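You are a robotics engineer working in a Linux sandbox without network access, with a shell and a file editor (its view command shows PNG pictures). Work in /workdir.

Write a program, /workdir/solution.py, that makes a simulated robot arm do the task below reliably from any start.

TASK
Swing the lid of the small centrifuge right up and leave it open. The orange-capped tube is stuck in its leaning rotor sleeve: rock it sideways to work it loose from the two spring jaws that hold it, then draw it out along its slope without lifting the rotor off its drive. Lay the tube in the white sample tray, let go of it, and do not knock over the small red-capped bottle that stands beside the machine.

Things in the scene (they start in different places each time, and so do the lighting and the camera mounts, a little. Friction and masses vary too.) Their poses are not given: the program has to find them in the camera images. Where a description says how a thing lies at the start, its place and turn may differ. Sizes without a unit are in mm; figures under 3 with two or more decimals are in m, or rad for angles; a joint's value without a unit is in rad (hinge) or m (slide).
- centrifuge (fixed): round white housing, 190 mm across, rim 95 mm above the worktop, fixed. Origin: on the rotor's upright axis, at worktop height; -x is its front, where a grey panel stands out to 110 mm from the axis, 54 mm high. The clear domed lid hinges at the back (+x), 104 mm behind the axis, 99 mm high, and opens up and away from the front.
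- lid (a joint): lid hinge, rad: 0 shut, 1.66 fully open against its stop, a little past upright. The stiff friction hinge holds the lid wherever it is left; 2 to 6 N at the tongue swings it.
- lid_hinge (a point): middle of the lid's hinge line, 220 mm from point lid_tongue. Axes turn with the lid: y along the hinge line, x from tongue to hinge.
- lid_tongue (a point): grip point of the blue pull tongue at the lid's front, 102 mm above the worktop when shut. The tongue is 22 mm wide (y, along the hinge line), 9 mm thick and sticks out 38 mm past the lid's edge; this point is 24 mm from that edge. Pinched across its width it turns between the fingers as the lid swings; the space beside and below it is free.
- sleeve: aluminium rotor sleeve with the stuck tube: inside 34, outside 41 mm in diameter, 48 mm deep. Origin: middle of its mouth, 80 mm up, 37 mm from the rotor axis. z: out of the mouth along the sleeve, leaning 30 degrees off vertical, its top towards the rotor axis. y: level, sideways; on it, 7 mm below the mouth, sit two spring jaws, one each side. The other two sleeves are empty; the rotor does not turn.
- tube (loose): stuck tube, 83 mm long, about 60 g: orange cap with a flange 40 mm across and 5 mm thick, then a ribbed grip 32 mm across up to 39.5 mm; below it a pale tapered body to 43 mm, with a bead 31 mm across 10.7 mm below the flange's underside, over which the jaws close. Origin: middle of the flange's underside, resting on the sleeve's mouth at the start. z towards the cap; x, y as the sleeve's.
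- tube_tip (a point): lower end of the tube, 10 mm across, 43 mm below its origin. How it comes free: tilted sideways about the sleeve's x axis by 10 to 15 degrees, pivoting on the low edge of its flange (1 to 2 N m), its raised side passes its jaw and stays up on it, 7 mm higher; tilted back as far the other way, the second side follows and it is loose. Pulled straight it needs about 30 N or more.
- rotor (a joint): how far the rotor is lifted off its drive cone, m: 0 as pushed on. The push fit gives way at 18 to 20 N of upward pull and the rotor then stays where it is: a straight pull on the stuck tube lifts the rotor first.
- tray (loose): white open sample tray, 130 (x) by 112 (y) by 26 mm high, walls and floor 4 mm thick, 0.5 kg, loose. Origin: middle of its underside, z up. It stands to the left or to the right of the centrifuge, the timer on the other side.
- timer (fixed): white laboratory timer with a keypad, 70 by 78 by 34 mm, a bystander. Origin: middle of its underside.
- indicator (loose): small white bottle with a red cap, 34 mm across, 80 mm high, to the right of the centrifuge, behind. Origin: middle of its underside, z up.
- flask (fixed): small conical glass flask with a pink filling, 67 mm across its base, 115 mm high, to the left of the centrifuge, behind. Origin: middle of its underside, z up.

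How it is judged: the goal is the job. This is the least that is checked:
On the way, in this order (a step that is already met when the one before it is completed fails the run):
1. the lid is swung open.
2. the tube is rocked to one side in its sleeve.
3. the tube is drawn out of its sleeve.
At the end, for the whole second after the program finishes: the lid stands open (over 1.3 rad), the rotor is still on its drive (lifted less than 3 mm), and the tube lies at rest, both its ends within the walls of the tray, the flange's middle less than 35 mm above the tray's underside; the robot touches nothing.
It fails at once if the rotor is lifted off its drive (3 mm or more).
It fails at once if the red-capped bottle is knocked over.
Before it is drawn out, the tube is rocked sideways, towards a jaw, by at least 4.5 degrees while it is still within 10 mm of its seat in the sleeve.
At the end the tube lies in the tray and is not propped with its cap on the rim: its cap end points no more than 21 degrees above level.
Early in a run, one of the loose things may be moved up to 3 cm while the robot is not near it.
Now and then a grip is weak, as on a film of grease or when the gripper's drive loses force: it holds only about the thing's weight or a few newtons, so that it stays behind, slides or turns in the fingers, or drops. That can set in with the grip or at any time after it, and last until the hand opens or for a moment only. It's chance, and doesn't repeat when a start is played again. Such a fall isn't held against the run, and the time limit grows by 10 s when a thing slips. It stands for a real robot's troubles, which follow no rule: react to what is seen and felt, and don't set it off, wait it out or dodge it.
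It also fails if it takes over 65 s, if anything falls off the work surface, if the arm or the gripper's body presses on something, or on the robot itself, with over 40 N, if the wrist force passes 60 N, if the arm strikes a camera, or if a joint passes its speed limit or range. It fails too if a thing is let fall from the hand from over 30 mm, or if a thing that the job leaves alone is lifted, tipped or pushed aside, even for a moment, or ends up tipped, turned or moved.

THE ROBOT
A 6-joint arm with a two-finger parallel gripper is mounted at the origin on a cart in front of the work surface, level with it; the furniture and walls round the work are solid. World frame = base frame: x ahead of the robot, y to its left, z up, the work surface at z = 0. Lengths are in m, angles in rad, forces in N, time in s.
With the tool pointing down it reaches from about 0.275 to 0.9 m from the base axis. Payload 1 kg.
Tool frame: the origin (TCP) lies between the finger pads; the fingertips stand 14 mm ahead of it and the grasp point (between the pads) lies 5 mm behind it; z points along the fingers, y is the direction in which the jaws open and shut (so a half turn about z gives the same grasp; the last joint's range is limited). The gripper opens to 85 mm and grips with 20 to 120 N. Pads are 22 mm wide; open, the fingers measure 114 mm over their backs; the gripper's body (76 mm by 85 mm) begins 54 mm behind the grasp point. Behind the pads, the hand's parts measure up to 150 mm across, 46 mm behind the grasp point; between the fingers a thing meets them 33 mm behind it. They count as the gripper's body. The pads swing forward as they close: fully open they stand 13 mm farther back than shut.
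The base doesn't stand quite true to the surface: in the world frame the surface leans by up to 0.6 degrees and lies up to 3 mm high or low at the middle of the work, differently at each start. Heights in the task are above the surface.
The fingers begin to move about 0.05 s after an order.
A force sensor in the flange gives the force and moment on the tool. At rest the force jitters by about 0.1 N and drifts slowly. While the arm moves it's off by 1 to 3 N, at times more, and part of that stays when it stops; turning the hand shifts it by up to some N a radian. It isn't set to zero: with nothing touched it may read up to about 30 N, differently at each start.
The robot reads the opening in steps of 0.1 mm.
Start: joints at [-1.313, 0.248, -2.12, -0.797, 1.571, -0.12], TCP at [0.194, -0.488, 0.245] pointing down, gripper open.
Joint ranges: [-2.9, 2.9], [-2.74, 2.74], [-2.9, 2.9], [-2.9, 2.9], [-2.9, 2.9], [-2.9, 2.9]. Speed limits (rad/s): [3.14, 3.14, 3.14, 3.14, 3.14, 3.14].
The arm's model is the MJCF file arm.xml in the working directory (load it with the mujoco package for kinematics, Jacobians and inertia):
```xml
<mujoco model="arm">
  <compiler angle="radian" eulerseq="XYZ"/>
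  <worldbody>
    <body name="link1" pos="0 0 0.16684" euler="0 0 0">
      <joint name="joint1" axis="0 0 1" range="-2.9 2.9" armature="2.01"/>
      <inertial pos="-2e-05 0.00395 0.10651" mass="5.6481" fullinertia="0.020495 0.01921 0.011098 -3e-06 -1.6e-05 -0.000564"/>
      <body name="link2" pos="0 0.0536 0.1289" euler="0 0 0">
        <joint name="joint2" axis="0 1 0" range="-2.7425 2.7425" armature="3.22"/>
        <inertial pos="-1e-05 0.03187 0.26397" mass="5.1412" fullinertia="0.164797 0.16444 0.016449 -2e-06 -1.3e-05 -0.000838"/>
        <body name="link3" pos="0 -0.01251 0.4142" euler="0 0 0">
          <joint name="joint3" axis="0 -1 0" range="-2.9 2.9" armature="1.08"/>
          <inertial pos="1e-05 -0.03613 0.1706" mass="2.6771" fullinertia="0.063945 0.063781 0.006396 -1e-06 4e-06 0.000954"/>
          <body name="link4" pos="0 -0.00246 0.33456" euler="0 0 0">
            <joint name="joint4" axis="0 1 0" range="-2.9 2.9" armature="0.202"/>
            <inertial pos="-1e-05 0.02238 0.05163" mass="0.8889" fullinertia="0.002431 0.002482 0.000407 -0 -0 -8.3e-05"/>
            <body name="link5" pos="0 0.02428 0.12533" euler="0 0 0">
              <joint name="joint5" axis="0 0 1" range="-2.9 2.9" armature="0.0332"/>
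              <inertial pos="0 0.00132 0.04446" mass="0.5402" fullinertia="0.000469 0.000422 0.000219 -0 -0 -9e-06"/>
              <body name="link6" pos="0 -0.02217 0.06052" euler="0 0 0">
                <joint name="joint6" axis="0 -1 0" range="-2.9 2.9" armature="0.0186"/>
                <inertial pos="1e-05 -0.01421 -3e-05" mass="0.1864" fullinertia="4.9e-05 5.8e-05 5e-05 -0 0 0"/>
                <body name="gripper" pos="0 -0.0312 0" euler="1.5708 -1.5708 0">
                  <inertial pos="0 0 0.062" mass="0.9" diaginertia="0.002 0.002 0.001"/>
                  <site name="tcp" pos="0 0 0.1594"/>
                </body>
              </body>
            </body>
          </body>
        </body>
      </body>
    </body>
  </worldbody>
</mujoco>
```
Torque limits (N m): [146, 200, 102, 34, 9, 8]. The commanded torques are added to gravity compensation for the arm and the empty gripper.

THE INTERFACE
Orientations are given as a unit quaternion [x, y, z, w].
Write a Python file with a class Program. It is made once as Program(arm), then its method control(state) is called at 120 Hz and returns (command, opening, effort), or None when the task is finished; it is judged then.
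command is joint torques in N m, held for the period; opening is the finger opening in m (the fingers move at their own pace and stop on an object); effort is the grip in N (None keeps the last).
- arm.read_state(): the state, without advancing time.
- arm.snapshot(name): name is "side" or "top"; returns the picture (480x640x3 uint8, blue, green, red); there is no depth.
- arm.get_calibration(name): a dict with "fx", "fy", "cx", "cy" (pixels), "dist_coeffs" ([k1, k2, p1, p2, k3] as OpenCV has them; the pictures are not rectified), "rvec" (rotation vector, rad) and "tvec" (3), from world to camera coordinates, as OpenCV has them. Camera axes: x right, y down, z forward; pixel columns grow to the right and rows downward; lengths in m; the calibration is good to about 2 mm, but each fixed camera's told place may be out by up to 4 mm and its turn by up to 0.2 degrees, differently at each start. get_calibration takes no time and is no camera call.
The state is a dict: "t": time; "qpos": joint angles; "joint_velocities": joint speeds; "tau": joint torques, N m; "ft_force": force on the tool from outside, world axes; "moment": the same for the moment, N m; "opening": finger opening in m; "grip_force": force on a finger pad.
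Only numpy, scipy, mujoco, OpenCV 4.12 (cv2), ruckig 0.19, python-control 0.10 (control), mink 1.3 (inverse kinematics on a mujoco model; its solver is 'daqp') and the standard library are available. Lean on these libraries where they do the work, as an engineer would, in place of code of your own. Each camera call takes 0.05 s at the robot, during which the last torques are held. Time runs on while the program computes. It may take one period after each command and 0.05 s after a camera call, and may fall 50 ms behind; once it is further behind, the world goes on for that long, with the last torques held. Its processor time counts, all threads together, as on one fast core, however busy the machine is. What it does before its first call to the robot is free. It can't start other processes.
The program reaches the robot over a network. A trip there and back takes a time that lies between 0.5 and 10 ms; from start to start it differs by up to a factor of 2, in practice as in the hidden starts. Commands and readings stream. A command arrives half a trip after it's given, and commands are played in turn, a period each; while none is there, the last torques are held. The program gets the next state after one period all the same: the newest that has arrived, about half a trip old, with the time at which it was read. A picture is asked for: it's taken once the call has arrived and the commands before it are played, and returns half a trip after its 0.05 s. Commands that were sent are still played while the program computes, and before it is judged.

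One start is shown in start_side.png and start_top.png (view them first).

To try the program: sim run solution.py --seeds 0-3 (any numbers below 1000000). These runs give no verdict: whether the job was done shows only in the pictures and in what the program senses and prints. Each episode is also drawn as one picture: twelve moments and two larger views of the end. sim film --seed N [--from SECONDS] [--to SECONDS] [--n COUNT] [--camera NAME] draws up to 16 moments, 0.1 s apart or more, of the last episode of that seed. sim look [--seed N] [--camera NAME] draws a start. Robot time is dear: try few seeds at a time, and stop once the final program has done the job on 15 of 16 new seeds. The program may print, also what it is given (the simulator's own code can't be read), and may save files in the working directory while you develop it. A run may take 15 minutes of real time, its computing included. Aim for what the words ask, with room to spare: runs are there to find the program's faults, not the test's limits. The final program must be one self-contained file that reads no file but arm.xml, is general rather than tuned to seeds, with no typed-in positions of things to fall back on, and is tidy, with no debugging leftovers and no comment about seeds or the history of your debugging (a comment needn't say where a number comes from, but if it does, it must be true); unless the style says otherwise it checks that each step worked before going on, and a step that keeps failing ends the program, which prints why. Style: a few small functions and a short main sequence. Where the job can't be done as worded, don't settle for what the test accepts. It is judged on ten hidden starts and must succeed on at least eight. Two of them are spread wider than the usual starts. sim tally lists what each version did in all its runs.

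View /workdir/start_side.png

View /workdir/start_top.png

```bash
cd /workdir; ls -la; cat arm.xml; sim --help; sim run --help; sim look --help; sim film --help; nproc; python -V
```

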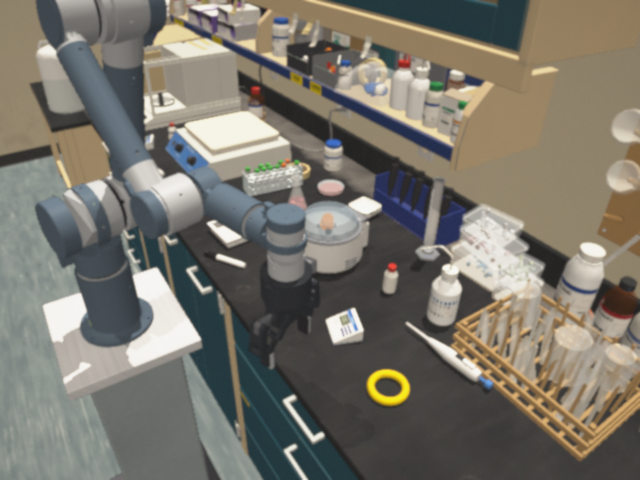

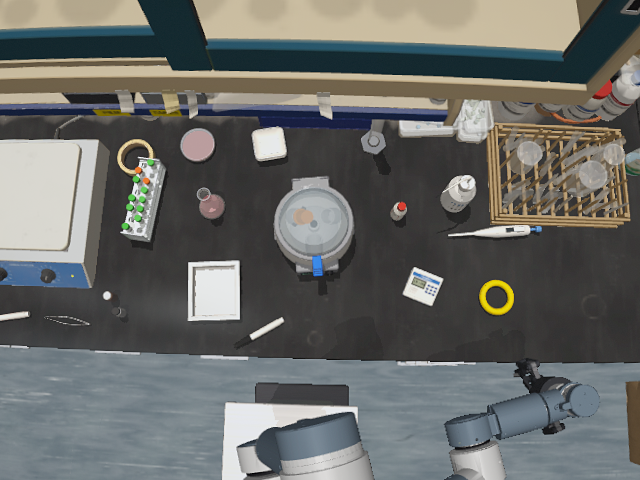

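```text
total 804
drwxr-xr-x  3 agent agent   4096 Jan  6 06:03 .
drwxr-xr-x 23 root  root    4096 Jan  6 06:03 ..
-rw-r--r--  1 agent agent   2079 Jan  1  1970 arm.xml
drwxr-xr-x  2 agent agent   4096 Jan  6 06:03 pics
-rw-r--r--  1 agent agent 419895 Jan  1  1970 start_side.png
-rw-r--r--  1 agent agent 380953 Jan  1  1970 start_top.png
<mujoco model="arm">
  <compiler angle="radian" eulerseq="XYZ"/>
  <worldbody>
    <body name="link1" pos="0 0 0.16684" euler="0 0 0">
      <joint name="joint1" axis="0 0 1" range="-2.9 2.9" armature="2.01"/>
      <inertial pos="-2e-05 0.00395 0.10651" mass="5.6481" fullinertia="0.020495 0.01921 0.011098 -3e-06 -1.6e-05 -0.000564"/>
      <body name="link2" pos="0 0.0536 0.1289" euler="0 0 0">
        <joint name="joint2" axis="0 1 0" range="-2.7425 2.7425" armature="3.22"/>
        <inertial pos="-1e-05 0.03187 0.26397" mass="5.1412" fullinertia="0.164797 0.16444 0.016449 -2e-06 -1.3e-05 -0.000838"/>
        <body name="link3" pos="0 -0.01251 0.4142" euler="0 0 0">
          <joint name="joint3" axis="0 -1 0" range="-2.9 2.9" armature="1.08"/>
          <inertial pos="1e-05 -0.03613 0.1706" mass="2.6771" fullinertia="0.063945 0.063781 0.006396 -1e-06 4e-06 0.000954"/>
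          <body name="link4" pos="0 -0.00246 0.33456" euler="0 0 0">
            <joint name="joint4" axis="0 1 0" range="-2.9 2.9" armature="0.202"/>
            <inertial pos="-1e-05 0.02238 0.05163" mass="0.8889" fullinertia="0.002431 0.002482 0.000407 -0 -0 -8.3e-05"/>
            <body name="link5" pos="0 0.02428 0.12533" euler="0 0 0">
              <joint name="joint5" axis="0 0 1" range="-2.9 2.9" armature="0.0332"/>
              <inertial pos="0 0.00132 0.04446" mass="0.5402" fullinertia="0.000469 0.000422 0.000219 -0 -0 -9e-06"/>
              <body name="link6" pos="0 -0.02217 0.06052" euler="0 0 0">
                <joint name="joint6" axis="0 -1 0" range="-2.9 2.9" armature="0.0186"/>
                <inertial pos="1e-05 -0.01421 -3e-05" mass="0.1864" fullinertia="4.9e-05 5.8e-05 5e-05 -0 0 0"/>
                <body name="gripper" pos="0 -0.0312 0" euler="1.5708 -1.5708 0">
                  <inertial pos="0 0 0.062" mass="0.9" diaginertia="0.002 0.002 0.001"/>
                  <site name="tcp" pos="0 0 0.1594"/>
                </body>
              </body>
            </body>
          </body>
        </body>
      </body>
    </body>
  </worldbody>
</mujoco>usage: sim [-h] {run,look,film,tally} ...

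positional arguments:
  {run,look,film,tally}

options:
  -h, --help            show this help message and exit
usage: sim run [-h] [--seeds SEEDS] [--film] program

positional arguments:
  program

options:
  -h, --help     show this help message and exit
  --seeds SEEDS
  --film
usage: sim look [-h] [--seed SEED] [--camera CAMERA]

options:
  -h, --help       show this help message and exit
  --seed SEED
  --camera CAMERA
usage: sim film [-h] [--seed SEED] [--from START] [--to STOP] [--n N]
                [--camera CAMERA]

options:
  -h, --help       show this help message and exit
  --seed SEED
  --from START
  --to STOP
  --n N
  --camera CAMERA
4
Python 3.13.15
```

```bash
cd /workdir; mkdir -p dev data; cat > dev/grab.py <<'E'
import numpy as np, cv2, pickle, time, os
class Program:
    def __init__(s, arm):
        s.arm=arm
    def control(s, st):
        a=s.arm
        d={n:(a.snapshot(n),a.get_calibration(n)) for n in('top','side')}
        d['st']=st
        k=len(os.listdir('/workdir/data'))
        pickle.dump(d,open(f'/workdir/data/s{k}.pkl','wb'))
        print(k,st,d['top'][1],d['side'][1])
        return None
E
time sim run dev/grab.py --seeds 0-1; ls data pics; time sim look --seed 2; sim tally
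```

```text
seed 0: ran (1.4 s)
  peaks (forces smoothed over 0.04 s; joint_speed as a share of its limit): {'wrist_N': 1.36, 'joint_speed': 0.02}
  printed:
    0 {'t': 0.0, 'qpos': array([-1.31306416,  0.25287183, -2.12692146, -0.7912493 ,  1.5708187 ,
           -0.12010621]), 'joint_velocities': array([ 3.20759600e-04, -1.85666421e-04, -6.48649249e-04, -2.68045531e-04,
           -5.34720753e-04, -2.28889536e-05]), 'tau': array([-1.46292970e-02, -2.00864849e+01,  1.25403297e+01, -3.39808388e+00,
           -1.03107884e-02,  1.98154892e-02]), 'ft_force': array([ 3.11268026,  5.4837267 , -9.15342022]), 'moment': array([ 0.17319383, -0.02072961,  0.04765383]), 'grip_force': 0.0, 'opening': 0.085344} {'fx': 561.39931967613, 'fy': 561.39931967613, 'cx': 317.7394320110908, 'cy': 241.186658359958, 'dist_coeffs': array([-0.1275285,  0.       ,  0.       ,  0.       ,  0.       ]), 'rvec': array([ 2.10062877, -2.10730143,  0.22707285]), 'tvec': array([-0.04658543,  0.5362475 ,  1.28729333])} {'fx': 502.1831535051175, 'fy': 502.1831535051175, 'cx': 316.5958334273896, 'cy': 236.42727706490007, 'dist_coeffs': array([-0.08236224,  0.        ,  0.        ,  0.        ,  0.        ]), 'rvec': array([ 2.07089204, -0.68664659,  0.33646315]), 'tvec': array([-0.45730148,  0.21803176,  1.16902265])}
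seed 1: ran (1.4 s)
  peaks (forces smoothed over 0.04 s; joint_speed as a share of its limit): {'wrist_N': 1.34, 'joint_speed': 0.02}
  printed:
    0 {'t': 0.0, 'qpos': array([-1.31314006,  0.25290034, -2.12690084, -0.79125956,  1.57076096,
           -0.12009837]), 'joint_velocities': array([-1.20467775e-04,  1.25880917e-04, -5.54495132e-04, -2.57740589e-05,
            6.95967992e-04,  5.36294593e-04]), 'tau': array([  0.21442006, -20.24568105,  12.52209297,  -3.38652385,
             0.05396127,   0.04622323]), 'ft_force': array([ 0.67879938, -5.58346617, -2.36992951]), 'moment': array([0.02006572, 0.00709816, 0.00747414]), 'grip_force': 0.0, 'opening': 0.085344} {'fx': 561.39931967613, 'fy': 561.39931967613, 'cx': 317.7394320110908, 'cy': 241.186658359958, 'dist_coeffs': array([-0.1275285,  0.       ,  0.       ,  0.       ,  0.       ]), 'rvec': array([ 2.10703991, -2.14642403,  0.20601791]), 'tvec': array([-0.05830312,  0.50721095,  1.29742191])} {'fx': 502.1831535051175, 'fy': 502.1831535051175, 'cx': 316.5958334273896, 'cy': 236.42727706490007, 'dist_coeffs': array([-0.08236224,  0.        ,  0.        ,  0.        ,  0.        ]), 'rvec': array([ 2.11733804, -0.68184456,  0.32537208]), 'tvec': array([-0.46614593,  0.19949915,  1.18016544])}
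2 run
data:
s0.pkl

pics:
picture: /workdir/pics/look_1.png
version 1, dev/grab.py: 2 runs, on seeds 0-1; peak wrist force 1 N, highest fall 0 mm
The program as it stands hasn't run.

real	0m16.590s
user	0m0.033s
sys	0m0.009s

real	0m5.332s
user	0m0.045s
sys	0m0.000s
```

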